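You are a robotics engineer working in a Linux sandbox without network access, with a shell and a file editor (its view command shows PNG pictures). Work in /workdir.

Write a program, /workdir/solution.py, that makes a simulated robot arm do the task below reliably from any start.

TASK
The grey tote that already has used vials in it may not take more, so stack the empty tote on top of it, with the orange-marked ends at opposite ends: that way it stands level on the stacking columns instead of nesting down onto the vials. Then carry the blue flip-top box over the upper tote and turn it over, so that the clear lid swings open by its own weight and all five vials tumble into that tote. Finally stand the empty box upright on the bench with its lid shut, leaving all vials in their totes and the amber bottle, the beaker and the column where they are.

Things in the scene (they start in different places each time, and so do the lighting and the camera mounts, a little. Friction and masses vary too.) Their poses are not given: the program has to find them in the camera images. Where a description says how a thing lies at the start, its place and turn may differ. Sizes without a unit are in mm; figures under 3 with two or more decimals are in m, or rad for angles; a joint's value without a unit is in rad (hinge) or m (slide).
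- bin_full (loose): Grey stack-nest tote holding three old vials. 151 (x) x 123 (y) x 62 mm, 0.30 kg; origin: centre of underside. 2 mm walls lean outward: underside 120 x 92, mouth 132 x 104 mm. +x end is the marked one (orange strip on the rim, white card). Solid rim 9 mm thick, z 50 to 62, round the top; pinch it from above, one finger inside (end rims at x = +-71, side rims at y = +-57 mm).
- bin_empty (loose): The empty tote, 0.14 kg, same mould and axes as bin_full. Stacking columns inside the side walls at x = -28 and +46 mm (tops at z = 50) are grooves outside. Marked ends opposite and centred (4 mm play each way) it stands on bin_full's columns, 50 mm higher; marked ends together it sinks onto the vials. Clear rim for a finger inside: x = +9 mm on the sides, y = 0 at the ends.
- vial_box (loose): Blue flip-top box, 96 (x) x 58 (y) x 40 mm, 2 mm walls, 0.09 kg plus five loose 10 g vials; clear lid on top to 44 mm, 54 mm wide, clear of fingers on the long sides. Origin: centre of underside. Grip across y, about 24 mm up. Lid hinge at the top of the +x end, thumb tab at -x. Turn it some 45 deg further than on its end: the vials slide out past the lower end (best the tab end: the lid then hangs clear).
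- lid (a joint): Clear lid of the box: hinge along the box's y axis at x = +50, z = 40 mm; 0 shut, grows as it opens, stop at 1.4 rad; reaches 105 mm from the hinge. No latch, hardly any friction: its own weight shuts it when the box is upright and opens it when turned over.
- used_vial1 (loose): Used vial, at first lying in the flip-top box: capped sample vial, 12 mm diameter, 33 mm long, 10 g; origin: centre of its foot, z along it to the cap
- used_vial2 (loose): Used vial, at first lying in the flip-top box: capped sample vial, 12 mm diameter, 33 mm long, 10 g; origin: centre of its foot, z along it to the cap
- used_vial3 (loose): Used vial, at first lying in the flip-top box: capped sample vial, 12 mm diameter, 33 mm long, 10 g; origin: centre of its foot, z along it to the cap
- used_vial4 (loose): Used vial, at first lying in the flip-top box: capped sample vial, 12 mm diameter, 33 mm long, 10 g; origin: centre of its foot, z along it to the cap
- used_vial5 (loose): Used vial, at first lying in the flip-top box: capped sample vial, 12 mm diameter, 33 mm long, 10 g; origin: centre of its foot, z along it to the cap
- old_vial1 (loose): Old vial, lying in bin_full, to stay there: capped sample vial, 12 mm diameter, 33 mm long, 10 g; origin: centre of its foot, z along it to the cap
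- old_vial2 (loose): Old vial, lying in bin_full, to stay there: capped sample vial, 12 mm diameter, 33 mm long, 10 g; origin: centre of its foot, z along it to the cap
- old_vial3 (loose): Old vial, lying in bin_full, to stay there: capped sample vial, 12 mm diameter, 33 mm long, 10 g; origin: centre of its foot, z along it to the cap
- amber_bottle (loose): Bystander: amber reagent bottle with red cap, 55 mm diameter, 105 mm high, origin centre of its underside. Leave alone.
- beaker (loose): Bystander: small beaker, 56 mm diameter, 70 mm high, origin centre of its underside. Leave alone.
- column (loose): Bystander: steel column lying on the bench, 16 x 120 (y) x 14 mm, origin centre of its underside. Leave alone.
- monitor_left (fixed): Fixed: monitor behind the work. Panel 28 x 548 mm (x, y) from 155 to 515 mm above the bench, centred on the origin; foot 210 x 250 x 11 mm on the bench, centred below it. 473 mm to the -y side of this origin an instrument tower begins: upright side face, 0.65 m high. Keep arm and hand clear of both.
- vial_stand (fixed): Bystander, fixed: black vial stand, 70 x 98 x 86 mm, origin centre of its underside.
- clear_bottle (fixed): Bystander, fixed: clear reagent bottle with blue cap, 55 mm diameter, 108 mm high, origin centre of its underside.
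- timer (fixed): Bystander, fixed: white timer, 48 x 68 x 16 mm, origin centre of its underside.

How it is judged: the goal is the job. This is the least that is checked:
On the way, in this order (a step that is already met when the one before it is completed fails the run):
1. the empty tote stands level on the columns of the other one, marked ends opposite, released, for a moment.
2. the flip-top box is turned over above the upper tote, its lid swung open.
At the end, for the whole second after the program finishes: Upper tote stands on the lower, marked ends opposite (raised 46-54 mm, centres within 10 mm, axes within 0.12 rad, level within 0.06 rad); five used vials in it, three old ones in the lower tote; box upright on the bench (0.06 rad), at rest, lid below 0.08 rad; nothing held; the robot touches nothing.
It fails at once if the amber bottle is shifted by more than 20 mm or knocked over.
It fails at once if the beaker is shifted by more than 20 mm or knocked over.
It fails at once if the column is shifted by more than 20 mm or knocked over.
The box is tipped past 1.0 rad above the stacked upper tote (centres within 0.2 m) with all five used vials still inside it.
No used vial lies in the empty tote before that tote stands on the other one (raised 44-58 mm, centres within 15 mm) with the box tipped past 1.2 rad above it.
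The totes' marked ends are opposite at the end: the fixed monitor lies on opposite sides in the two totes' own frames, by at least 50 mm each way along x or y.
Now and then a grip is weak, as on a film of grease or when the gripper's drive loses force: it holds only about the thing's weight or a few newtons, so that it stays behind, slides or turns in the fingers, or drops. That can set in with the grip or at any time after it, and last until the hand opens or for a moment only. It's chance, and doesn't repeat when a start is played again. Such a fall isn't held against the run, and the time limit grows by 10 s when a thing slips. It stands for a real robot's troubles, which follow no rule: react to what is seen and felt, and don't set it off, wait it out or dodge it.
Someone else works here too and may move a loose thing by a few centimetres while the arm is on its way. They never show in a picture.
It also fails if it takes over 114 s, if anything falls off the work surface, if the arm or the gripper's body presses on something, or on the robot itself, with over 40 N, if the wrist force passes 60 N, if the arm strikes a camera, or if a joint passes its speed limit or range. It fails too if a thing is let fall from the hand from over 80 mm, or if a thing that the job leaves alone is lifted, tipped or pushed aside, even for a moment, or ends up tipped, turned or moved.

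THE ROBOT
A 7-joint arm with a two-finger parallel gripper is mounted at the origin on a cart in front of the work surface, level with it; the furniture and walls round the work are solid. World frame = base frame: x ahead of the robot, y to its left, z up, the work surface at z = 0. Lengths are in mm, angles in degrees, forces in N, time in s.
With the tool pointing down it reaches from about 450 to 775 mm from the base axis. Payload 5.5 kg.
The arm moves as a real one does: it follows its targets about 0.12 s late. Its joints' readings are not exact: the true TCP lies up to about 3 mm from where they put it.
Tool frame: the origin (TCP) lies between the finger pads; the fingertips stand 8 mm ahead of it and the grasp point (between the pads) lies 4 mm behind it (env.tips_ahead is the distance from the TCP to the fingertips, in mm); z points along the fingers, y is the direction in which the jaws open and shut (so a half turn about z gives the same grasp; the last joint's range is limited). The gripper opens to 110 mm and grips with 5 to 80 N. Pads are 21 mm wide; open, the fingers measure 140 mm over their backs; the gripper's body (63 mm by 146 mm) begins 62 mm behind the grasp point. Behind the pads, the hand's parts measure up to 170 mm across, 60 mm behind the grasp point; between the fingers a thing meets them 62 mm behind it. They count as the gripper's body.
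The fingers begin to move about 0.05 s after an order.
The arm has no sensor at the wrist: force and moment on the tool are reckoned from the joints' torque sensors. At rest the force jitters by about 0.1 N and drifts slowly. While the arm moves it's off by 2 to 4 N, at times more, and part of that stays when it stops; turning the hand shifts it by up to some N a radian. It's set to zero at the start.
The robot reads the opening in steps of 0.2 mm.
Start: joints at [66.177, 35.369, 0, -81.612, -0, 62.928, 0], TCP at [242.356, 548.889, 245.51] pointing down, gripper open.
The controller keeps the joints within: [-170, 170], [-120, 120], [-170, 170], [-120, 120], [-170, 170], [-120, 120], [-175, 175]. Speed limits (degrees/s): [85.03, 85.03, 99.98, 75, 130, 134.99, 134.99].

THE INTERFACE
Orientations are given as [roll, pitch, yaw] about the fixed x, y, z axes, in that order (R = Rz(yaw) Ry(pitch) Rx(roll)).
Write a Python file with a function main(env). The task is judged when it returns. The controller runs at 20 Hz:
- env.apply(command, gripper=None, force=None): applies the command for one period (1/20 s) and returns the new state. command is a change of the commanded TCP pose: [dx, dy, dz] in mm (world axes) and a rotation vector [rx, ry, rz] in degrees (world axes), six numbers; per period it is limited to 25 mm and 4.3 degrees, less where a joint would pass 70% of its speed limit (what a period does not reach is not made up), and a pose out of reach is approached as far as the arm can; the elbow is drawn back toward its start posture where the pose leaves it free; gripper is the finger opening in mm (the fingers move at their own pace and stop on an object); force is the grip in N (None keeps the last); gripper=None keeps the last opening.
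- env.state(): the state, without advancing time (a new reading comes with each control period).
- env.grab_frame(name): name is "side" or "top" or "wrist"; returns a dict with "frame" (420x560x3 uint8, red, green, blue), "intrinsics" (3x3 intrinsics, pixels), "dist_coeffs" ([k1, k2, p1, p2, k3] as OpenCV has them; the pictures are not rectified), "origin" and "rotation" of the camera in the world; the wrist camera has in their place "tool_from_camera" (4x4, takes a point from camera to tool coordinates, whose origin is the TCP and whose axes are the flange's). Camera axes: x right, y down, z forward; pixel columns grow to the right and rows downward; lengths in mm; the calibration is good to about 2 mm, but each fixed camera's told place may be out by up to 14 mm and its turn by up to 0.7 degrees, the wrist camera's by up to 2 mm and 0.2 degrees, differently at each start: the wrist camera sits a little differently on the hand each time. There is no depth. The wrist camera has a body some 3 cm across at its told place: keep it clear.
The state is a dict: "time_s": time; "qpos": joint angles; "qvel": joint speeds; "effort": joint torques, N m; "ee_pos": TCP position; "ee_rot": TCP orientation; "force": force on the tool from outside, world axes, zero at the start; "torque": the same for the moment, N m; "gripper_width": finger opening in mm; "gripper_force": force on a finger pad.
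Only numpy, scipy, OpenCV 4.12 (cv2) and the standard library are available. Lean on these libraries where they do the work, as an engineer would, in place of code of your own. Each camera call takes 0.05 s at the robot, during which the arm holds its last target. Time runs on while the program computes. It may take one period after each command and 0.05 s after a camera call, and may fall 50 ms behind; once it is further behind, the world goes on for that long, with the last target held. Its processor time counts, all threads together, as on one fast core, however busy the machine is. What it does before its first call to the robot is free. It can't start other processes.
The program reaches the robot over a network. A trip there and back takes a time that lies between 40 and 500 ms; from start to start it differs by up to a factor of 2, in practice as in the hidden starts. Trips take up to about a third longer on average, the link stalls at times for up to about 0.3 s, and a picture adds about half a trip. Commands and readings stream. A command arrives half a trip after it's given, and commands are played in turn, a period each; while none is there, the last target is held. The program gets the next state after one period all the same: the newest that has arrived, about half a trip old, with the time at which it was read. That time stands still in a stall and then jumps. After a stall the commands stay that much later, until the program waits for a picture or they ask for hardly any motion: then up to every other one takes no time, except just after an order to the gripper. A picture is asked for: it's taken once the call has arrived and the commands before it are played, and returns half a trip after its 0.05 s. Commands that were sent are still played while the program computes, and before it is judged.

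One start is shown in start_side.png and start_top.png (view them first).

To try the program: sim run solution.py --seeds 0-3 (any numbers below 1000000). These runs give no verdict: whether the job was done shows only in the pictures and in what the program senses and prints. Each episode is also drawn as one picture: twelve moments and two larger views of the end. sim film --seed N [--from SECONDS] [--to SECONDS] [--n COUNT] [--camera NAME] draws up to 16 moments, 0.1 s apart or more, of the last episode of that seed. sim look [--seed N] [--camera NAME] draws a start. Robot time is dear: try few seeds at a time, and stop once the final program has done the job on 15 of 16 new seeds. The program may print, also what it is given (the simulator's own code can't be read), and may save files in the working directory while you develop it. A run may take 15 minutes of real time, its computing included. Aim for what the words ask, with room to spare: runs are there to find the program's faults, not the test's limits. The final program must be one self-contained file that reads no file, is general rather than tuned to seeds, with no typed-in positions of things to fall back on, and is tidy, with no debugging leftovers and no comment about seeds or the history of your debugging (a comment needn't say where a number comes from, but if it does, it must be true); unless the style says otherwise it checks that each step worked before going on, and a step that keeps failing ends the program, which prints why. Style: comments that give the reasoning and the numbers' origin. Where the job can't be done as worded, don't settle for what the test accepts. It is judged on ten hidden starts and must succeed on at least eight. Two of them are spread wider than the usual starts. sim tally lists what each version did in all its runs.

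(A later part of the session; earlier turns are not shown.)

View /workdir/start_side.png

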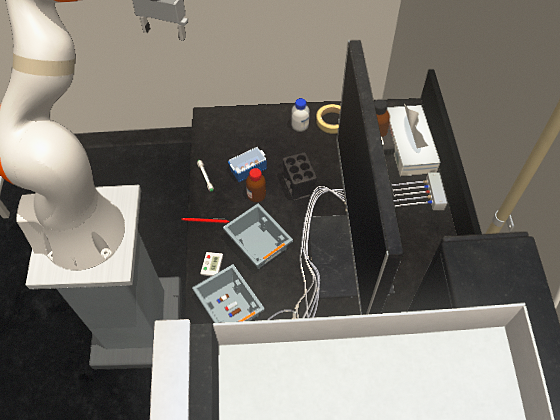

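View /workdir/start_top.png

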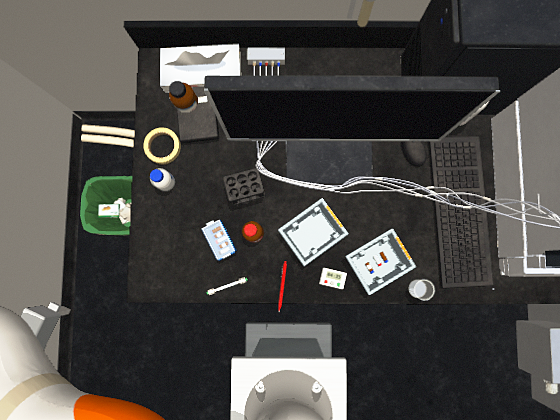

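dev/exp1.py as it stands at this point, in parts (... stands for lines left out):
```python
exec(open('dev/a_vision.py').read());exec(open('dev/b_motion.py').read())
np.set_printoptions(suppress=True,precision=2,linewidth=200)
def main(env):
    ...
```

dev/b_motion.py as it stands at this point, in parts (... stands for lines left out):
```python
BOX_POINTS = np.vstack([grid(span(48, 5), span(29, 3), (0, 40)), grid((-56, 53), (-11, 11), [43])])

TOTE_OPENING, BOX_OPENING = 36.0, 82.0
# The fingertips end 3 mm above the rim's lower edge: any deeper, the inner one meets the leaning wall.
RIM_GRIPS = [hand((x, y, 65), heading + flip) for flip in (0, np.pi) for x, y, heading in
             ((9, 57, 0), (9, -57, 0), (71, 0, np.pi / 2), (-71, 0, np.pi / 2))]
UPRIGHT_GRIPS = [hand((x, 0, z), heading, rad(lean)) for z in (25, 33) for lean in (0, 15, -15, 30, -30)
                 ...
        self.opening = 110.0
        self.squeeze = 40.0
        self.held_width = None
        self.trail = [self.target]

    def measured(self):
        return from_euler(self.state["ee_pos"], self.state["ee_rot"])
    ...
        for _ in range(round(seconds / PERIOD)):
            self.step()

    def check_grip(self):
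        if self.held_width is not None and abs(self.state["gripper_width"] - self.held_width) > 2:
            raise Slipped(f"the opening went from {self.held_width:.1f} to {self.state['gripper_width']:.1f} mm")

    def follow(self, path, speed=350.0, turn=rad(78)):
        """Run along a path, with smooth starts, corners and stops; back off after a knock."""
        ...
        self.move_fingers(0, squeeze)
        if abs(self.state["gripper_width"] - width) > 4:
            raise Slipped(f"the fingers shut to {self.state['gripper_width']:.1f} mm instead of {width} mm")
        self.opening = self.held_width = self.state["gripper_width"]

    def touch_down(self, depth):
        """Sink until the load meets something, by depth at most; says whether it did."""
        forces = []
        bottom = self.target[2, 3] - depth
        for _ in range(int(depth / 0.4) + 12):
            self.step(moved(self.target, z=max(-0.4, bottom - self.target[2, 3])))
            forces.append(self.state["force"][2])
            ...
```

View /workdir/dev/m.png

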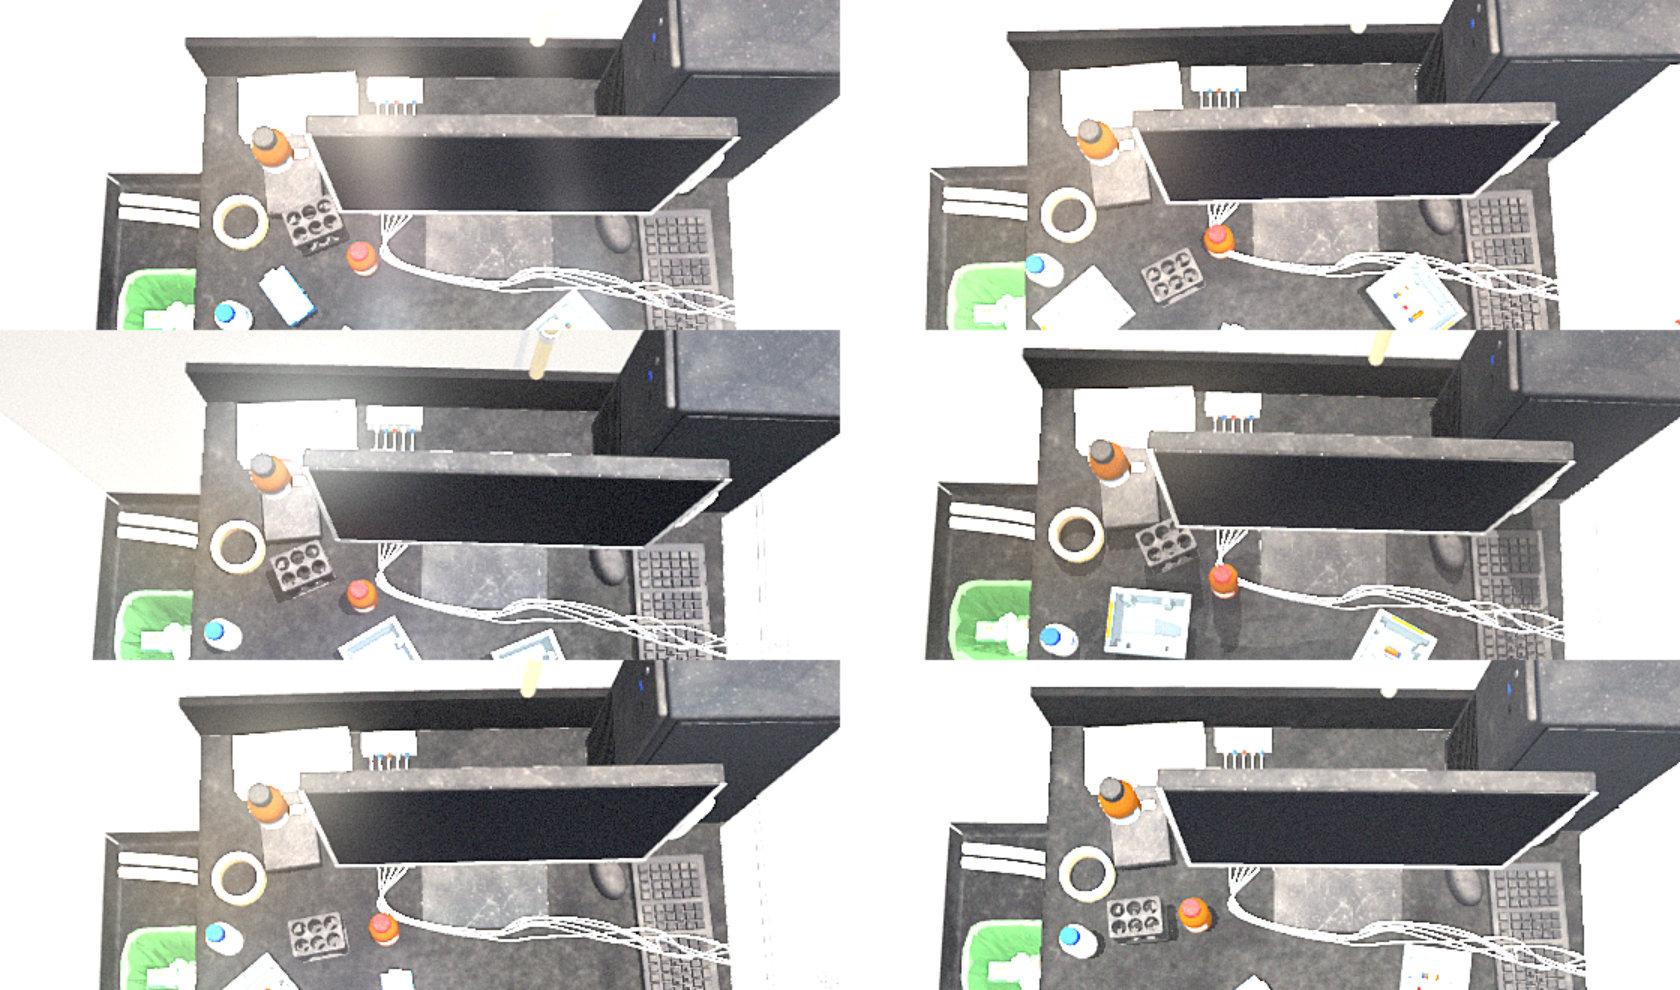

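```bash
cd /workdir; python3 - <<'E'
s=open('dev/a_vision.py').read()
a=s.index('def find_monitor');b=s.index('ALL_YAWS =')
s=s[:a]+s[b:]
s=s.replace('''def find_totes(''','''def find_monitor(view):
    """The monitor faces the robot, anywhere up to a hand's length beyond its reach."""
    T, score = search(view, BEZEL, REACH_LOW, np.add(REACH_HIGH, (150, 0)), rad(np.arange(-6, 6.1, 0.5)))[0]
    if score < 0.3:
        raise Failed("the monitor is not to be seen")
    return T


def find_totes(''')
s=s.replace('''BEAKER = Outline(70, circle(28))
''','''BEAKER = Outline(70, circle(28))
# The thin bright line along the foot of the monitor's screen.
BEZEL = Outline(157, edge((-18, -274), (-18, 274), (1, 0)), edge((-10, -274), (-10, 274), (-1, 0)))
''')
s=s.replace("27.4","27.6").replace("for x in (50, -50)","for x in (50, -48.4)").replace("skirt=3","skirt=2").replace("box @ HALF_TURN","box @ level(1.6, 0, np.pi)").replace("(-54, -55)","(-52.5, -53.5)")
s=s.replace("rectangle(75.5, 61.5), skirt=10, foot=15.5)","rectangle(75.8, 61.8), skirt=10, foot=15.5)      # a bright edge looks 0.3 mm wider")
s=s.replace('''        inward /= norm(inward, axis=1, keepdims=True)
''','''        millimetre = norm(inward, axis=1)
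        inward /= millimetre[:, None]
''').replace("< 1.5)\n    sides","< np.maximum(1.5, 1.3 * millimetre))\n    sides")
open('dev/a_vision.py','w').write(s)
s=open('dev/b_motion.py').read()
a=s.index('    def touch_down')
s=s[:a]+'''    def touch_down(self, depth, lead):
        """Sink until the load meets something, by depth at most; says whether it did.

        The arm pushes with some 25 N per mm that it is held back, and the reading comes late,
        so the command is never more than lead ahead of the last reported height.
        """
        self.catch_up()
        usual = self.state["force"][2]
        bottom = self.target[2, 3] - depth
        for _ in range(200):
            height, push = self.state["ee_pos"][2], self.state["force"][2] - usual
            if push > 7:
                self.step(moved(self.target, z=height - self.target[2, 3]))
                return True
            if height < bottom + 0.6:
                break
            self.step(moved(self.target, z=np.clip(max(bottom, height - lead) - self.target[2, 3], -lead / 5, 0)))
        return False
'''
s=s.replace('''    def check_grip(self):
        if self.held_width is not None and abs(self.state["gripper_width"] - self.held_width) > 2:
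            raise Slipped(f"the opening went from {self.held_width:.1f} to {self.state['gripper_width']:.1f} mm")
''','''    def catch_up(self):
        """Wait until the readings show the arm at its target."""
        for _ in range(30):
            if near(self.measured(), self.target, 0.5, rad(0.2)):
                return
            self.step()

    def check_grip(self):
        if self.held_width is None:
            return
        if abs(self.state["gripper_width"] - self.held_width) > 2.5:
            raise Slipped(f"the opening went from {self.held_width:.1f} to {self.state['gripper_width']:.1f} mm")
        if self.state["gripper_force"] < 0.3 * self.squeeze:
            raise Slipped(f"the grip is down to {self.state['gripper_force']:.1f} N")
''').replace('''self.held_width = self.state["gripper_width"]
''','''self.held_width = self.state["gripper_width"]
        self.check_grip()

    def ease_grip(self, squeeze):
        self.squeeze = squeeze
        self.step(force=squeeze)
''').replace("        self.trail = [self.target]\n","").replace("(x, y, 65)","(x, y, 64.5)").replace("end 3 mm above the rim's lower edge: any deeper, the inner one meets the leaning wall.","end 2.5 mm above the rim's lower edge: below it, the leaning wall would tilt the tote.")
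open('dev/b_motion.py','w').write(s)
E
OMP_NUM_THREADS=1 python3 dev/t_top.py | cut -c1-150 | awk 'NR<=48{sub(/\[[^]]*\] \[[^]]*\] \[[^]]*\]/,"");printf "%s %s| ",substr($0,1,24),$NF;next}1'
cat > dev/c_task.py <<'E'


# ----------------------------------------------------------------------- job

OUTLINES = {"empty tote": RIM, "full tote": RIM, "box": LID}
HULLS = {"empty tote": TOTE_HULL, "box": BOX_HULL}
LOADS = {"empty tote": TOTE_POINTS, "box": BOX_POINTS}
GOOD_FIT = 0.45     # cables and bright neighbours can take up half of an outline


class Job:
    def __init__(self, env):
        self.arm = Arm(env)
        self.scene = Scene()
        self.poses = self.scene.poses
        self.mapped = {}        # poses as the top camera gave them, of things the wrist camera has not seen
        self.map_errors = []
        self.held = None        # name of the thing in the hand
        self.grip = None        # the tool's pose in that thing's frame
        self.taken_from = None
        self.spots = None
        self.poured = False

    # -- looking

    def survey(self):
        view = self.arm.look("top")
        empty, full = find_totes(view)
        box = find_box(view, [empty, full])
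        things = {"empty tote": empty, "full tote": full, "box": box, "monitor": find_monitor(view),
                  **find_bystanders(view, [empty, full, box])}
        self.mapped = {name: T for name, T in things.items() if T is not None}
        self.poses.update(self.mapped)
        self.spots = free_spots(view, empty, full, box)

    def map_error(self):
        """How far the top camera is out; the median, as one of the things may have been moved."""
        return np.median(self.map_errors, axis=0) if self.map_errors else np.zeros(2)

    def note(self, name, T):
        """Take over a pose from the wrist camera, and shift the rest of the map to suit."""
        if name in self.mapped:
            error = (T - self.mapped.pop(name))[:2, 3]
            if norm(error) < 35:        # 14 mm and 0.7 degrees explain no more
                self.map_errors.append(error)
            self.poses.update({other: moved(M, *self.map_error()) for other, M in self.mapped.items()})
        self.poses[name] = T

    def look(self):
        """A wrist picture; it also keeps track of the amber bottle, which can stand close to the work."""
        view = self.arm.look()
        if "amber bottle" in self.poses:
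            known = self.poses["amber bottle"][:2, 3]
            bottle = bottle_cap(view, view.colour(-8, 4, 130, 70), 98, known - 60, known + 60)
            if bottle is not None and view.shows(view.project(apply(bottle, grid((-24, 24), (-24, 24), [98])))).all():
                self.note("amber bottle", bottle)
        return view

    def measure(self, view, name, distance=55, turn=30):
        """Update the pose of a thing that is about where it was; says whether it was found."""
        known, outline = self.poses[name], OUTLINES[name]
        turns = rad(np.arange(-turn, turn + 1, 5))
        if tilt_of(known) > 0.01:
            guesses = np.array([known @ level(x, y) for x, y, _ in grid(span(12, 7), span(12, 7), [0])])
            T, share = best_fit(view, outline, guesses, PLANAR)
        else:
            for guess, _ in search(view, outline, known[:2, 3] - distance, known[:2, 3] + distance,
                                   yaw_of(known) + turns, known[2, 3], count=3):
                T, share = fit(view, outline, guess)
                if share > GOOD_FIT:
                    break
        if share > GOOD_FIT:
            self.note(name, hinge_ahead(view, T) if name == "box" and turn >= 90 else T)
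        return share > GOOD_FIT

    def look_down_at(self, T, top, heading=None, distance=250):
        """Bring the camera over a thing, so that it shows whole and clear of the fingers."""
        x, y, z = T[:3, 3] + (0, 0, top)
        bearing = np.arctan2(y, x)
        twist = twist_of(self.arm.target) if heading is None else wrap(heading - bearing)
        options = [(abs(wrap(twist + turn) - twist) * 20 + inward / 5,
                    moved(hand((x, y, z), bearing + twist + turn), -inward * np.cos(bearing), -inward * np.sin(bearing))
                    @ pose((15, 0, 126 - distance)))
                   for turn in rad(np.arange(-180, 180, 30)) for inward in (0, 30, -30, 60, -60)]
        rooms = self.scene.room([tool for _, tool in options], self.arm.opening)
        self.travel(options[np.argmax(10 * np.minimum(rooms, ROOM) - [cost for cost, _ in options])][1])
        return self.look()

    def find_again(self, name, around):
        """Find a thing that has left the hand somewhere near a pose, and may lean on something."""
        outline = OUTLINES[name]
        leans = [pose((0, 0, outline.z), rad(lean)) @ pose((0, 0, -outline.z))
                 for lean in grid(span(30, 7), span(30, 7), [0])]
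        for distance, height in ((170, 400), (30, 250)):
            view = self.look_down_at(around, outline.z, distance=height)
            found = []
            for z in (0, 25, 50):
                for guess, _ in search(view, outline, around[:2, 3] - distance, around[:2, 3] + distance,
                                       ALL_YAWS, z, count=3):
                    T, share = best_fit(view, outline, guess @ leans, FREE, starts=1)
                    top = apply(T, [(0, 0, outline.z)])
                    taken = [apply(self.poses[other], [(0, 0, RIM.z)]) for other in ("full tote", "empty tote") if other != name]
                    if share > GOOD_FIT and T[2, 3] > -12 and all(norm(top - other) > 25 for other in taken) \
                            and (name != "box" or box_blue(view, T) > 0.5):
                        found.append((share, T))
            if not found:
                raise Failed(f"the {name} is not to be found right side up")
            around = max(found, key=lambda result: result[0])[1]
        flat, share = fit(view, outline, level(*apply(around, [(0, 0, outline.z)])[0, :2], yaw_of(around)))
        if share > 0.7 and around[2, 3] < 7:
            around = flat
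        self.poses[name] = (hinge_ahead if name == "box" else mark_ahead)(view, around)

    # -- moving

    def load(self):
        return None if self.held is None else apply(inv(self.grip), LOADS[self.held])

    def travel(self, target, ignore=(), first=()):
        """Go to a pose by a free route, after the poses in first."""
        start = first[-1] if len(first) else self.arm.target
        self.arm.follow([*first, *self.scene.route(start, target, self.arm.opening, [self.held, *ignore], self.load())])

    def pick(self, name, grip, above, width, squeeze):
        """Grip a thing, after a last look from just above that finds it where it was."""
        for _ in range(4):
            known = self.poses[name]
            ready = known @ pose((0, 0, above)) @ grip
            self.travel(ready)
            if not self.measure(self.look(), name):
                raise Failed(f"the {name} is not where it was")
            if near(known, self.poses[name], 8, rad(5)):
                break
        else:
            raise Failed(f"the {name} keeps moving")
        self.arm.follow([self.poses[name] @ pose((0, 0, z)) @ grip for z in (above, 0)], speed=70)
        self.held, self.grip, self.taken_from = name, grip, self.poses[name]
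        self.arm.grip(width, squeeze)

    def release(self):
        """Open the hand and lift the fingers out of the way."""
        self.poses[self.held] = self.arm.target @ inv(self.grip)
        opening, rise = (BOX_OPENING, 55) if self.held == "box" else (TOTE_OPENING, 35)
        self.arm.move_fingers(opening, 30)
        self.held = None
        self.arm.follow(moved(self.arm.target, z=rise), speed=200)

    def attempt(self, step, name):
        """Run a step that handles a thing; after a mishap, free the hand, find the thing and start the step over."""
        for _ in range(4):
            try:
                return step()
            except Failed as failure:
                print(f"{self.arm.state['time_s']:.1f} s: {failure}")
                self.recover(name)
        raise Failed(f"handling the {name} keeps failing")

    def recover(self, name):
        around = self.poses[name]
        if self.held is not None:
            around = self.arm.measured() @ inv(self.grip)
            self.arm.held_width = None
            self.arm.look()
            if self.arm.state["gripper_width"] < 4:
                self.held = None
                self.arm.set_fingers(BOX_OPENING if name == "box" else TOTE_OPENING)
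                self.arm.follow(moved(self.arm.target, z=50))
            else:
                self.put_back()
                around = self.poses[name]
        self.poses[name] = level(*around[:2, 3], yaw_of(around))
        self.find_again(name, self.poses[name])

    def put_back(self):
        """Return the thing in the hand to where it came from."""
        if near(self.arm.target, self.taken_from @ self.grip, 3, rad(2)):
            self.release()
        elif self.held == "box":
            self.stand_box(self.taken_from, sure=self.box_in_hand(self.look()) is not None)
        else:
            place = self.taken_from @ self.grip
            self.travel(moved(place, z=40))
            self.arm.touch_down(41, lead=1.6)
            self.release()

    # -- the totes

    def choose_rim_grip(self):
        """The grip with room at both ends of the trip that needs the least turning."""
        def merit(grip):
            take, place = self.poses["empty tote"] @ grip, stacked_on(self.poses["full tote"]) @ grip
            tools = [take, moved(take, z=60), place, self.peek_pose(grip, 55, 35)]
            room = self.scene.room(tools, TOTE_OPENING, ["empty tote"]).min()
            turning = abs(twist_of(take) - twist_of(self.arm.target)) + abs(twist_of(place) - twist_of(take))
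            lever = norm(grip[:2, 3])       # the tote sags less when held by a side
            return 10 * min(room, ROOM + 4) - 6 * turning - 0.5 * lever, room
        grip = max(RIM_GRIPS, key=merit)
        if merit(grip)[1] < 2:
            raise Failed("no grip on the rim has room")
        return grip

    def peek_pose(self, grip, aside, above):
        """Tool pose from which the camera sees past the held tote onto two rims of the lower one."""
        toward_tote = np.sign(inv(grip)[1, 3])
        return moved(stacked_on(self.poses["full tote"]) @ grip @ pose((0, toward_tote * aside, 0)), z=above)

    def stack_is_good(self):
        upper, wanted = self.poses["empty tote"], stacked_on(self.poses["full tote"])
        if not (near(upper, wanted, 10, 0.09) and abs(upper[2, 3] - STACK_RISE) < 5.5 and tilt_of(upper) < 0.045):
            return False
        self.poses["empty tote"] = level(*upper[:2, 3], yaw_of(upper), STACK_RISE)
        return True

    def stack_totes(self):
        if self.stack_is_good():
            return
        self.arm.set_fingers(TOTE_OPENING)
        tote = self.poses["empty tote"]
        view = self.look_down_at(tote, TOTE_HEIGHT, heading_of(tote @ self.choose_rim_grip()))
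        if not self.measure(view, "empty tote", distance=75):
            raise Failed("the empty tote is not where it was")
        self.pick("empty tote", self.choose_rim_grip(), above=28, width=10, squeeze=60)

        # Measuring both totes with the same camera cancels the error in its mounting.
        self.arm.follow(moved(self.arm.target, z=30), speed=120)
        seen, share = fit(self.look(), RIM, self.arm.target @ inv(self.grip), reaches=(16, 8, 4, 3))
        if share < GOOD_FIT:
            raise Slipped("the tote does not sit in the fingers as it should")
        self.grip = inv(seen) @ self.arm.target

        for aside, above in ((55, 35), (100, 80), (140, 130)):
            self.travel(self.peek_pose(self.grip, aside, above))
            view = self.look()
            view.hide(apply(self.arm.target @ inv(self.grip), TOTE_POINTS))
            if self.measure(view, "full tote"):
                break
        else:
            raise Failed("the full tote is not where it was")
        self.arm.check_grip()

        # The underside passes the lower rim 12 mm before it reaches the columns: feel past both.
        place = stacked_on(self.poses["full tote"]) @ self.grip
        self.arm.follow([moved(place, z=26), moved(place, z=15)], speed=130)
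        if not self.arm.touch_down(5.5, lead=1.5):
            self.arm.follow(moved(place, z=3), speed=40)
            self.arm.touch_down(3.5, lead=1.3)
        self.release()

        view = self.look_down_at(self.poses["empty tote"], TOTE_HEIGHT, distance=235)
        self.poses["empty tote"], share = fit(view, RIM, self.poses["empty tote"], FREE, (16, 8, 4, 3))
        if share < GOOD_FIT or not self.stack_is_good():
            raise Failed("the empty tote does not stand level on the columns")

    # -- the box

    def grip_room(self, boxes, grip):
        """Room for the open hand on its way down to a grip, for each of some box poses."""
        return np.min([self.scene.room(moved(boxes @ grip, z=z), BOX_OPENING, ["box"]) for z in (0, 50)], axis=0)

    def plan_box(self):
        """The leaning grip for pouring and, unless it can be had as the box stands, a pose that allows it."""
        box = self.poses["box"]
        spots = np.array([level(*spot + self.map_error(), yaw) for spot in self.spots
                          for yaw in rad(np.arange(0, 360, 20))])
        spots = spots[self.scene.distance(apply(spots, BOX_POINTS), self.scene.others("box")).min(axis=1) > 22]
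        options = []
        for rank, grip in enumerate(LEANING_GRIPS):
            pour_room, boxes = plan_pour(self.scene, grip)
            if tilt_of(box) < 0.01:
                options.append((min(pour_room, self.grip_room(box, grip)[0] - 2, 14) - rank + 1, grip, None))
            if len(spots) and not (options and options[-1][0] > 12):
                pouring = self.poses["empty tote"] @ boxes[0] @ grip
                room = self.grip_room(spots, grip)
                way = [gap(T, box)[0] + 2 * gap(T, pouring)[0] + 400 * abs(twist_of(T @ grip) - twist_of(pouring))
                       if fits > 0 else 1e4 for T, fits in zip(spots, room)]
                best = np.argmax(np.minimum(room, 28) - np.array(way) / 150)
                options.append((min(pour_room, room[best] - 6, 14) - rank, grip, spots[best]))
            if options and max(option[0] for option in options) > 12 - rank:
                break
        merit, grip, spot = max(options, key=lambda option: option[0], default=(-1, None, None))
        if merit < 0:
            raise Failed("there is no room to grip the box and pour")
        return grip, spot

    def box_in_hand(self, view):
        """Update the grip from the lid's outline; returns how far the box has shifted and turned, or None."""
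        box = self.arm.target @ inv(self.grip)
        seen, share = fit(view, LID, box, reaches=(16, 8, 4, 3))
        if share < 0.65:
            pads = self.arm.target @ GRASP_POINT
            guesses = np.array([pads @ pose((x, 0, z), (0, turn, 0)) @ inv(pads) @ box
                                for x, z, turn in grid(span(18, 7), span(18, 7), rad(span(100, 41)))])
            guesses = guesses[(inv(guesses) @ view.camera)[:, 2, 3] > 80]      # the lid must face the camera
            seen, share = best_fit(view, LID, guesses, [0, 1, 2, 4])
            if share < 0.65:
                return None
        self.grip = inv(seen) @ self.arm.target
        return gap(seen, box)

    def check_box_in_hand(self, view):
        self.arm.check_grip()
        change = self.box_in_hand(view)
        if change is None or change[0] > 9 or change[1] > rad(12):
            raise Slipped("the box has moved in the fingers")

    def stand_box(self, spot, sure=True, first=()):
        """Stand the box in the hand on the bench and let go.

        The grip is eased for the last stretch: the box then slides or turns in the fingers
        at some 20 N, so it can neither be pressed hard nor stay up on an edge.
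        """
        spot = level(*spot[:2, 3], yaw_of(spot))
        for lean in rad([0, 10, -10, 20, -20, 30, -30, 40, -40, 50, -50]):     # not 0 only if it has turned in the fingers
            box = spot @ pose(rotvec=(0, lean, 0))
            place = moved(box, z=-apply(box, BOX_POINTS)[:, 2].min()) @ self.grip
            if self.scene.room([place, moved(place, z=55)], BOX_OPENING, ["box"]).min() > 2:
                break
        self.travel(moved(place, z=25 if sure else 45), first=first)
        self.arm.ease_grip(10)
        self.arm.held_width = None
        if sure:
            self.arm.follow(moved(place, z=4), speed=70)
        self.arm.touch_down(self.arm.target[2, 3] - min(place[2, 3] - 3, 22), lead=3 if sure and lean == 0 else 7)
        self.release()
        self.poses["box"] = spot

    def move_box(self, spot):
        """Stand the box on another spot, gripped from above."""
        box = self.poses["box"]

        def merit(rank):
            grip = UPRIGHT_GRIPS[rank]
            room = self.grip_room(np.array([box, spot]), grip).min()
            twists = [twist_of(T) for T in (self.arm.target, box @ grip, spot @ grip, spot @ LEANING_GRIPS[0])]
            return 5 * min(room, ROOM) - 4 * np.abs(np.diff(twists)).sum() - 0.2 * rank, room
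        rank = max(range(len(UPRIGHT_GRIPS)), key=merit)
        if merit(rank)[1] < 2:
            raise Failed("no grip on the box has room")
        self.pick("box", UPRIGHT_GRIPS[rank], above=48, width=58, squeeze=40)
        self.arm.follow(moved(self.arm.target, z=25), speed=120)
        self.check_box_in_hand(self.look())
        self.stand_box(spot)

    def view_box(self, heading=None):
        view = self.look_down_at(self.poses["box"], LID.z, heading, distance=220)
        if not self.measure(view, "box", distance=70, turn=90):
            raise Failed("the box is not to be seen upright with its lid shut")
        return view

    def pour(self):
        """With the box in the leaning grip: tip it out over the stack and turn it back."""
        first = [moved(self.arm.target, z=25)]
        for _ in range(3):
            stack, boxes = self.poses["empty tote"], plan_pour(self.scene, self.grip)[1]
            self.travel(stack @ boxes[0] @ self.grip, first=first)
            first = []
            view = self.look()
            self.check_box_in_hand(view)
            view.hide(apply(self.arm.target, self.load()))
            if not self.measure(view, "empty tote"):
                raise Failed("the stack is not where it was")
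            self.poses["full tote"] = self.poses["empty tote"] @ inv(stacked_on(pose()))
            if near(stack, self.poses["empty tote"], 8, rad(5)):
                break
        tools = self.poses["empty tote"] @ boxes @ self.grip
        self.arm.follow(tools, turn=rad(45))
        self.arm.wait(0.8)
        self.arm.follow(tools[::-1])
        self.poured = True
        self.check_box_in_hand(self.look())

    def empty_box(self):
        self.arm.set_fingers(BOX_OPENING)
        for _ in range(5):
            view = self.view_box(None if "box" not in self.mapped else
                                 yaw_of(self.poses["box"]) + np.pi * (self.poses["box"][0, 0] < 0))
            upright = tilt_of(self.poses["box"]) < 0.01
            if self.poured and upright and vials_in_box(view, self.poses["box"]) < 0.02:
                return
            grip, spot = self.plan_box()
            if spot is not None:
                self.move_box(spot)
                continue
            self.pick("box", grip, above=48, width=58, squeeze=40)
            self.pour()
            self.stand_box(self.taken_from)
        raise Failed("the box does not get empty")

    def run(self):
        self.survey()
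        self.attempt(self.stack_totes, "empty tote")
        self.attempt(self.empty_box, "box")


def main(env):
    try:
        Job(env).run()
        print("Done.")
    except Failed as failure:
        print(f"Giving up: {failure}.")
E
cat >> dev/a_vision.py <<'E'


def box_blue(view, box):
    """Share of the lid through which the blue of the box shows."""
    return view.mean(view.colour(90, 125, 12, 90), apply(box, grid(span(45, 19), span(24, 11), [44])))


def vials_in_box(view, box):
    """Share of the lid through which something much less blue than the box shows; a vial makes about 0.04."""
    blueness = cv2.blur(view.image[..., 2] - view.red, (5, 5))
    values = view.sample(blueness, apply(box, grid(span(42, 57), span(22, 31), [43])))
    return np.mean(values < 0.4 * np.percentile(values, 70))


def free_spots(view, empty, full, box):
    """Places (x, y) among the three things where the bench will be bare once tote and box have left."""
    step = 5
    centres = np.array([T[:2, 3] for T in (empty, full, box)])
    low, high = centres.min(axis=0) - (50, 0), centres.max(axis=0) + (50, 0)
    taken = ((view.hsv[..., 2] > 130) | view.colour(0, 180, 120, 70)).astype(np.uint8)
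    for T, hull in ((empty, TOTE_HULL), (box, BOX_HULL)):
        taken[cv2.dilate(view.silhouette(apply(T, hull)), np.ones((7, 7), np.uint8)) > 0] = 0
    plan = cv2.remap(taken, view.plan_pixels(10, low - 100, high + 100, step), None, cv2.INTER_NEAREST)
    bare = step * ndimage.distance_transform_edt(plan == 0)
    spots = np.vstack([grid(np.arange(low[0], high[0], 30), np.arange(low[1], high[1], 30), [0])[:, :2], centres])
    return spots[bare[tuple(((spots - low + 100) / step).round().astype(int).T)] > 75]
E
cat > dev/wrap.py <<'E'
exec(open('solution.py').read())
import pickle,time,traceback
np.set_printoptions(suppress=True,precision=1,linewidth=200)
_main=main;V=[];ENV=[None];LOG=[]
def D(T):return '(%.1f %.1f %.1f y%.1f t%.1f)'%(*T[:3,3],np.degrees(yaw_of(T)),np.degrees(tilt_of(T)))
def F(x):
    if isinstance(x,np.ndarray) and x.shape==(4,4):return D(x)
    if isinstance(x,tuple):return ' '.join(F(i) for i in x)
    if isinstance(x,(float,np.floating)):return '%.3f'%x
    return str(x) if isinstance(x,(str,bool,int,np.bool_,type(None))) else '.'
def P(*a):LOG.append('%6.1f '%ENV[0].state()['time_s']+' '.join(map(str,a)))
_print=print
def print(*a):P('###',*a);_print(*a)
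def trace(o,n,extra=None):
    f=o[n] if isinstance(o,dict) else getattr(o,n)
    def g(*a,**k):
        r=f(*a,**k);P(n,*[i for i in a if isinstance(i,str)],'->',F(r),extra(*a) if extra else '');return r
    o.__setitem__(n,g) if isinstance(o,dict) else setattr(o,n,g)
_look=Arm.look
def look(s,*a,**k):
    v=_look(s,*a,**k);v.fits=[];v.t=s.state['time_s'];v.tool=s.measured();V.append(v);P('look',len(V)-1,np.round(s.state['qpos']),s.state['force'],s.state['gripper_width'],round(s.state['gripper_force'],1));return v
Arm.look=look
_fit=fit
def fit(v,o,*a,**k):
    r=_fit(v,o,*a,**k);v.fits.append((o.points,*r))
    if len(v.fits)<7:P('   fit',F(r))
    return r
for n in('pick','plan_box','box_in_hand','release','pour'):trace(Job,n)
trace(Job,'find_again',lambda s,n,*a:D(s.poses[n]))
trace(Job,'survey',lambda s:({k:D(v) for k,v in s.poses.items()},len(s.spots)))
trace(Arm,'touch_down',lambda s,*a:(s.state['ee_pos'],s.state['force']))
for n in('plan_pour','vials_in_box','vials_in_tote'):
    if n in globals():trace(globals(),n)
def main(env):
    ENV[0]=env
    try:_main(env)
    except Exception: print(traceback.format_exc())
    finally:
        tag='%d'%(V[0].camera[0,3]*100);_print('tag',tag,'ended at',env.state()['time_s'])
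        open(f'data/{tag}.log','w').write('\n'.join(LOG)+'\n')
        pickle.dump([{k:x for k,x in v.__dict__.items() if k not in('red','hsv')} for v in V],open(f'data/{tag}.pkl','wb'))
E
cat > dev/show.py <<'E'
import sys,pickle;sys.path.insert(0,'.')
from solution import *
def load(tag):
    out=[]
    for d in pickle.load(open(f'data/{tag}.pkl','rb')):
        v=View(dict(frame=d['image'],intrinsics=d['K'],dist_coeffs=d['distortion']),d['camera']);v.__dict__.update(d);out.append(v)
    return out
def sheet(ims,n=4,s=.85):
    while len(ims)%n:ims.append(ims[0]*0)
    cv2.imwrite('dev/m.png',cv2.resize(np.vstack([np.hstack(ims[i:i+n]) for i in range(0,len(ims),n)]),None,fx=s,fy=s,interpolation=cv2.INTER_AREA))
if __name__=='__main__':
    ims=[]
    for i,v in enumerate(load(sys.argv[1])):
        im=v.image[...,::-1].copy()
        if v.fits:
          for pts,T,q in (v.fits if len(v.fits)<4 else [max(v.fits,key=lambda f:f[2])]):
            p=v.project(apply(T,pts))
            for u,ok in zip(p,v.shows(p)):cv2.circle(im,tuple(u.round().astype(int)),1,(0,200,0) if ok else (0,0,255),-1)
        cv2.putText(im,'%d t=%.1f'%(i,v.t),(5,410),0,.7,(0,255,255),2);ims.append(im)
    if len(sys.argv)>2:ims=ims[int(sys.argv[2]):int(sys.argv[3])]
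    sheet(ims)
E
cat dev/a_vision.py dev/b_motion.py dev/c_task.py > solution.py
sed -i 's/def best_fit(view, outline, guesses, freedoms):/def best_fit(view, outline, guesses, freedoms, starts=4):/; s/np.argsort(-scores)\[:4\]/np.argsort(-scores)[:starts]/' solution.py
time sim run dev/wrap.py --seeds 0; cat data/41383.log; python3 dev/show.py 41383
```

View /workdir/dev/m.png

```text
0  [ 728. -118.   -1.] [ 2.19| 1  [755. -95.   0.] [] 0 2.11| 2  [ 745. -115.    2.] [ 2.18| 3  [ 742. -112.    0.] [ 2.18| 4  [718. -92.   1.] ['am 2.12| 5  [730. -88.   0.] [] 0 2.11| 6  [ 740. -112.   -2.] [ 2.22| 7  [750. -85.   0.] [] 0 2.22| 8  [ 732. -100.    1.] [ 2.2| 9  [ 735. -132.   -1.] [ 2.21| 10  [740. -98.   1.] []  2.21| 11  [ 718. -105.   -1.]  2.17| 12  [ 728. -110.   -2.]  2.17| 13  [ 755. -112.    1.]  2.14| 14  [ 728. -105.    1.]  2.16| 15  [ 740. -112.    0.]  2.18| 16  [ 740. -115.    0.]  2.14| 17  [ 752. -115.    0.]  2.14| 18  [ 735. -112.    0.]  2.13| 19  [ 732. -102.    1.]  2.12| 20  [738. -92.   0.] []  2.08| 21  [712. -92.  -2.] []  2.03| 22  [ 712. -110.   -1.]  2.04| 23  [ 735. -105.   -2.]  2.06| 24  [ 745. -120.    0.]  2.07| 25  [738. -92.  -2.] []  2.08| 26  [730. -95.   0.] []  2.1| 27  [ 740. -105.   -2.]  2.05| 28  [740. -78.   0.] []  2.07| 29  [ 718. -105.   -0.]  2.15| 30  [ 742. -110.   -2.]  2.24| 31  [738. -88.  -1.] []  2.24| 32  [ 730. -100.   -0.]  2.25| 33  [ 712. -118.    0.]  2.17| 34  [ 750. -100.    1.]  2.3| 35  [ 730. -105.   -0.]  2.15| 36  [ 722. -120.    0.]  2.13| 37  [ 720. -110.   -2.]  2.12| 38  [ 722. -118.    0.]  2.13| 39  [ 748. -110.    0.]  2.17| 40  [ 728. -130.   -2.]  2.12| 41  [ 715. -100.   -0.]  2.18| 42  [ 715. -125.   -2.]  2.18| 43  [ 742. -105.    0.]  2.16| 44  [ 735. -118.    0.]  2.08| 45  [ 722. -100.    0.]  2.06| 46  [ 752. -118.    0.]  2.12| 47  [ 750. -112.    2.]  2.18| 0 0.81 [441.9 300.8   0. ] [104.5   0. ] 0.94 0.13
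0 0.81 [442.  300.8   0.2] [104.5   0. ] 0.94 0.15
0 0.81 [442.2 300.9   0.3] [104.5   0.3] 0.94 0.17
1 0.87 [500.5  64.    0. ] [127.7   0. ] 1.0 0.08
1 0.87 [500.7  63.9   1.5] [127.6   0. ] 1.0 0.09
1 0.87 [501.3  63.4   2. ] [127.7   1. ] 1.0 0.11
2 0.87 [500.  64.   0.] [127.7   0. ] 1.0 0.08
2 0.87 [500.2  63.9   1.3] [127.6   0. ] 1.0 0.09
2 0.87 [500.6  63.5   1.4] [127.6   0.7] 1.0 0.11
3 0.85 [501.2  62.6   0. ] [127.6   0. ] 1.0 0.08
3 0.85 [501.6  62.7   1.6] [127.6   0. ] 1.0 0.09
3 0.85 [501.7  62.5   1.8] [127.7   0.4] 1.0 0.11
7 0.85 [503.9  62.1   0. ] [127.8   0. ] 1.0 0.08
7 0.85 [503.9  62.6  -0.8] [127.7   0. ] 1.0 0.09
7 0.85 [504.   61.6   0. ] [127.6   0.6] 1.0 0.11
4 0.59 [ 529.1 -289.1    0. ] [172.4   0. ] 0.89 0.12
4 0.59 [ 529.1 -289.1    0.4] [172.3   0. ] 0.89 0.14
4 0.59 [ 529.1 -288.9    0.5] [172.3   0.2] 0.89 0.16
7 0.65 [444.  300.3   0. ] [104.6   0. ] 0.62 0.12
7 0.65 [443.3 303.6  -2.2] [104.7   0. ] 0.62 0.14
7 0.65 [443.6 302.8  -1.5] [104.7   0.4] 0.62 0.17
seed 0: ran (44.18 s, 7.76 s of it while the program computed)
  peaks (forces smoothed over 0.04 s; joint_speed as a share of its limit): {'wrist_N': 14.74, 'joint_speed': 0.48}
  printed:
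    7.9 s: the grip is down to 12.9 N
    27.3 s: the empty tote does not stand level on the columns
    37.1 s: the empty tote is not where it was
    Giving up: the empty tote is not to be found right side up.
    tag 41383 ended at 42.775
seed 0 drawn, picture: /workdir/pics/film_5_0.png
1 run
   0.5 look 0 [ 66.  35.  -0. -82.   0.  63.   0.] [ 0.  -0.1 -0. ] 110.594 0.0
   1.0    fit (450.2 305.0 0.0 y104.3 t0.0) 0.993
   1.0    fit (533.1 -287.2 0.0 y172.1 t0.0) 0.957
   1.6    fit (508.2 65.5 0.0 y127.4 t0.0) 1.000
   2.6 survey -> None ({'empty tote': '(450.2 305.0 0.0 y104.3 t0.0)', 'full tote': '(533.1 -287.2 0.0 y172.1 t0.0)', 'box': '(508.2 65.5 0.0 y127.4 t0.0)', 'monitor': '(752.5 -117.5 0.0 y-0.5 t0.0)', 'amber bottle': '(676.6 157.2 0.0 y0.0 t0.0)', 'clear bottle': '(625.4 375.8 0.0 y0.0 t0.0)', 'stand': '(662.5 262.5 0.0 y5.0 t0.0)', 'beaker': '(365.0 -390.0 0.0 y0.0 t0.0)'}, 49)
   4.7 look 1 [ 30.  40.   4. -85.  -3.  56. -69.] [-6.  -0.3 -0.7] 36.058 0.0
   4.7    fit (444.0 302.0 0.0 y104.6 t0.0) 0.972
   6.0 look 2 [ 31.  47.   3. -87.  -3.  45. -69.] [-5.  -0.5 -0.6] 36.058 0.0
   6.0    fit (443.9 302.3 0.0 y104.5 t0.0) 0.923
   7.4 pick empty tote -> None 
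   7.9 ### 7.9 s: the grip is down to 12.9 N
   8.5 look 3 [ 32.  47.   1. -87.  -1.  46. -70.] [-6.1 -0.8  0.1] 0.484 0.0
  10.5 look 4 [ 32.  30.   1. -77.  -1.  73. -72.] [-4.9 -1.  -1.2] 36.058 0.0
  10.7    fit (446.1 302.7 -0.1 y104.7 t0.3) 1.000
  10.7    fit (423.7 337.4 0.0 y104.7 t14.0) 0.310
  10.7    fit (446.1 302.7 -0.1 y104.7 t0.3) 1.000
  11.0    fit (446.1 302.7 -0.0 y104.7 t0.3) 1.000
  11.0    fit (423.6 337.3 0.0 y104.7 t14.1) 0.310
  11.0    fit (467.4 286.2 44.9 y105.7 t51.2) 0.538
  12.8 look 5 [ 32.  39.   1. -85.  -1.  55. -74.] [-4.3 -0.  -0. ] 36.058 0.0
  12.9    fit (446.4 302.8 0.3 y104.7 t0.3) 1.000
  12.9    fit (438.7 281.4 -4.1 y104.7 t14.2) 0.472
  12.9    fit (436.1 335.6 -1.4 y104.7 t1.3) 0.000
  13.1    fit (452.1 304.7 43.5 y104.5 t17.6) 0.514
  13.1    fit (440.3 316.8 34.9 y14.5 t12.8) 0.500
  13.2    fit (440.5 285.4 11.1 y103.9 t31.0) 0.381
  13.5 find_again empty tote -> None (446.1 302.7 0.0 y104.7 t0.0)
  14.5 look 6 [ 33.  39.   0. -86.  -0.  55. -72.] [-5.5  0.1  0. ] 36.058 0.0
  14.6    fit (445.9 302.6 0.0 y104.6 t0.0) 1.000
  15.8 look 7 [ 33.  48.   0. -87.  -0.  46. -71.] [-4.1 -0.7 -0.3] 36.058 0.0
  15.8    fit (445.9 302.7 0.0 y104.6 t0.0) 0.897
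  17.1 pick empty tote -> None 
  18.4 look 8 [ 33.  47.   0. -87.  -0.  46. -71.] [-4.3 -0.2 -1.6] 9.922 59.0
  18.4    fit (448.1 303.1 30.0 y104.6 t0.0) 1.000
  21.3 look 9 [-17.  45. -18. -83.  15.  54. -31.] [ 5.4 -5.2 -1.3] 9.922 59.0
  21.3    fit (570.8 -294.9 0.0 y172.2 t0.0) 0.492
  24.4 touch_down -> True (array([ 572.6, -350.6,  122.5]), array([ 5.1, -6.9,  9.3]))
  25.8 release -> None 
  27.3 look 10 [-27.  48.  -1. -62.   1.  70. -25.] [ 5.8 -4.8 -1.5] 36.058 0.0
  27.3    fit (590.2 -304.4 67.1 y-8.4 t18.3) 0.000
  27.3 ### 27.3 s: the empty tote does not stand level on the columns
  28.4 look 11 [-27.  43.  -1. -56.   1.  81. -25.] [ 5.3 -5.3 -0.9] 36.058 0.0
  28.7    fit (542.7 -285.3 -40.1 y71.5 t27.4) 0.448
  28.7    fit (702.9 -143.6 18.6 y102.5 t51.4) 0.771
  28.8    fit (700.7 -475.6 0.3 y2.8 t6.4) 0.655
  29.0    fit (537.3 -265.2 89.8 y177.9 t45.4) 0.201
  29.0    fit (708.1 -176.4 51.0 y-6.1 t36.1) 0.375
  29.0    fit (659.8 -454.2 30.2 y3.3 t10.7) 0.612
  31.8 look 12 [-13.  44.   2. -74.  -2.  62. -24.] [ 4.2 -3.6  0.8] 36.058 0.0
  32.0    fit (675.2 -170.5 -9.6 y-3.1 t11.1) 0.336
  32.0    fit (671.7 -132.2 -8.7 y169.5 t25.5) 0.029
  32.1    fit (709.7 -147.2 -2.7 y88.9 t3.5) 0.426
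  32.2    fit (696.6 -114.8 27.4 y96.4 t29.3) 0.034
  32.3    fit (696.0 -140.0 10.9 y96.3 t29.5) 0.810
  32.3    fit (702.7 -174.9 -37.9 y-5.3 t13.7) 0.373
  32.6 find_again empty tote -> None (696.0 -140.0 10.9 y96.3 t29.5)
  33.8 look 13 [-15.  44.   5. -76.  -4.  61. -42.] [ 3.3 -1.1 -1. ] 36.058 0.0
  33.8    fit (696.6 -138.6 11.8 y97.3 t29.5) 0.435
  33.9    fit (696.6 -138.6 11.8 y97.3 t29.5) 0.435
  33.9    fit (707.0 -137.6 13.3 y99.6 t29.5) 0.609
  33.9    fit (707.0 -137.7 13.3 y99.5 t29.5) 0.609
  37.1 look 14 [ -37.   63.   20.  -64.   11.   63. -129.] [-3.5  0.1  3. ] 36.058 0.0
  37.1    fit (698.8 -140.0 11.2 y108.6 t29.5) 0.034
  37.2    fit (692.9 -122.5 20.4 y108.2 t29.5) 0.121
  37.2    fit (694.3 -126.5 18.3 y108.4 t29.5) 0.069
  37.3    fit (693.1 -123.0 20.2 y108.5 t29.5) 0.121
  37.3 ### 37.1 s: the empty tote is not where it was
  39.7 look 15 [-10.  38.  -4. -64.   3.  78. -53.] [ 2.8 -0.1 -0.6] 36.058 0.0
  39.9    fit (678.8 -116.0 7.7 y87.1 t18.1) 0.026
  40.0    fit (690.2 -91.5 6.9 y84.5 t32.0) 0.745
  40.0    fit (679.0 -146.9 20.2 y88.8 t7.4) 0.336
  40.2    fit (678.1 -279.2 25.8 y89.7 t4.0) 0.534
  40.2    fit (679.3 -146.8 20.0 y88.8 t7.0) 0.319
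  40.3    fit (690.7 -91.7 7.4 y84.5 t32.4) 0.702
  42.0 look 16 [ -7.  43.  -2. -78.   1.  59. -54.] [ 2.5 -1.  -0.2] 36.058 0.0
  42.2    fit (693.9 -66.4 33.8 y65.3 t53.3) 0.034
  42.2    fit (716.5 -77.2 -3.7 y176.0 t25.7) 0.288
  42.3    fit (727.8 -103.7 22.5 y89.4 t21.8) 0.022
  42.4    fit (686.2 -116.6 31.4 y87.6 t7.1) 0.327
  42.4    fit (688.1 -88.0 28.9 y166.8 t23.4) 0.067
  42.5    fit (710.2 -124.0 17.2 y89.4 t1.1) 0.301
  42.8 ### Giving up: the empty tote is not to be found right side up.

real	1m4.953s
user	0m0.035s
sys	0m0.000s
```

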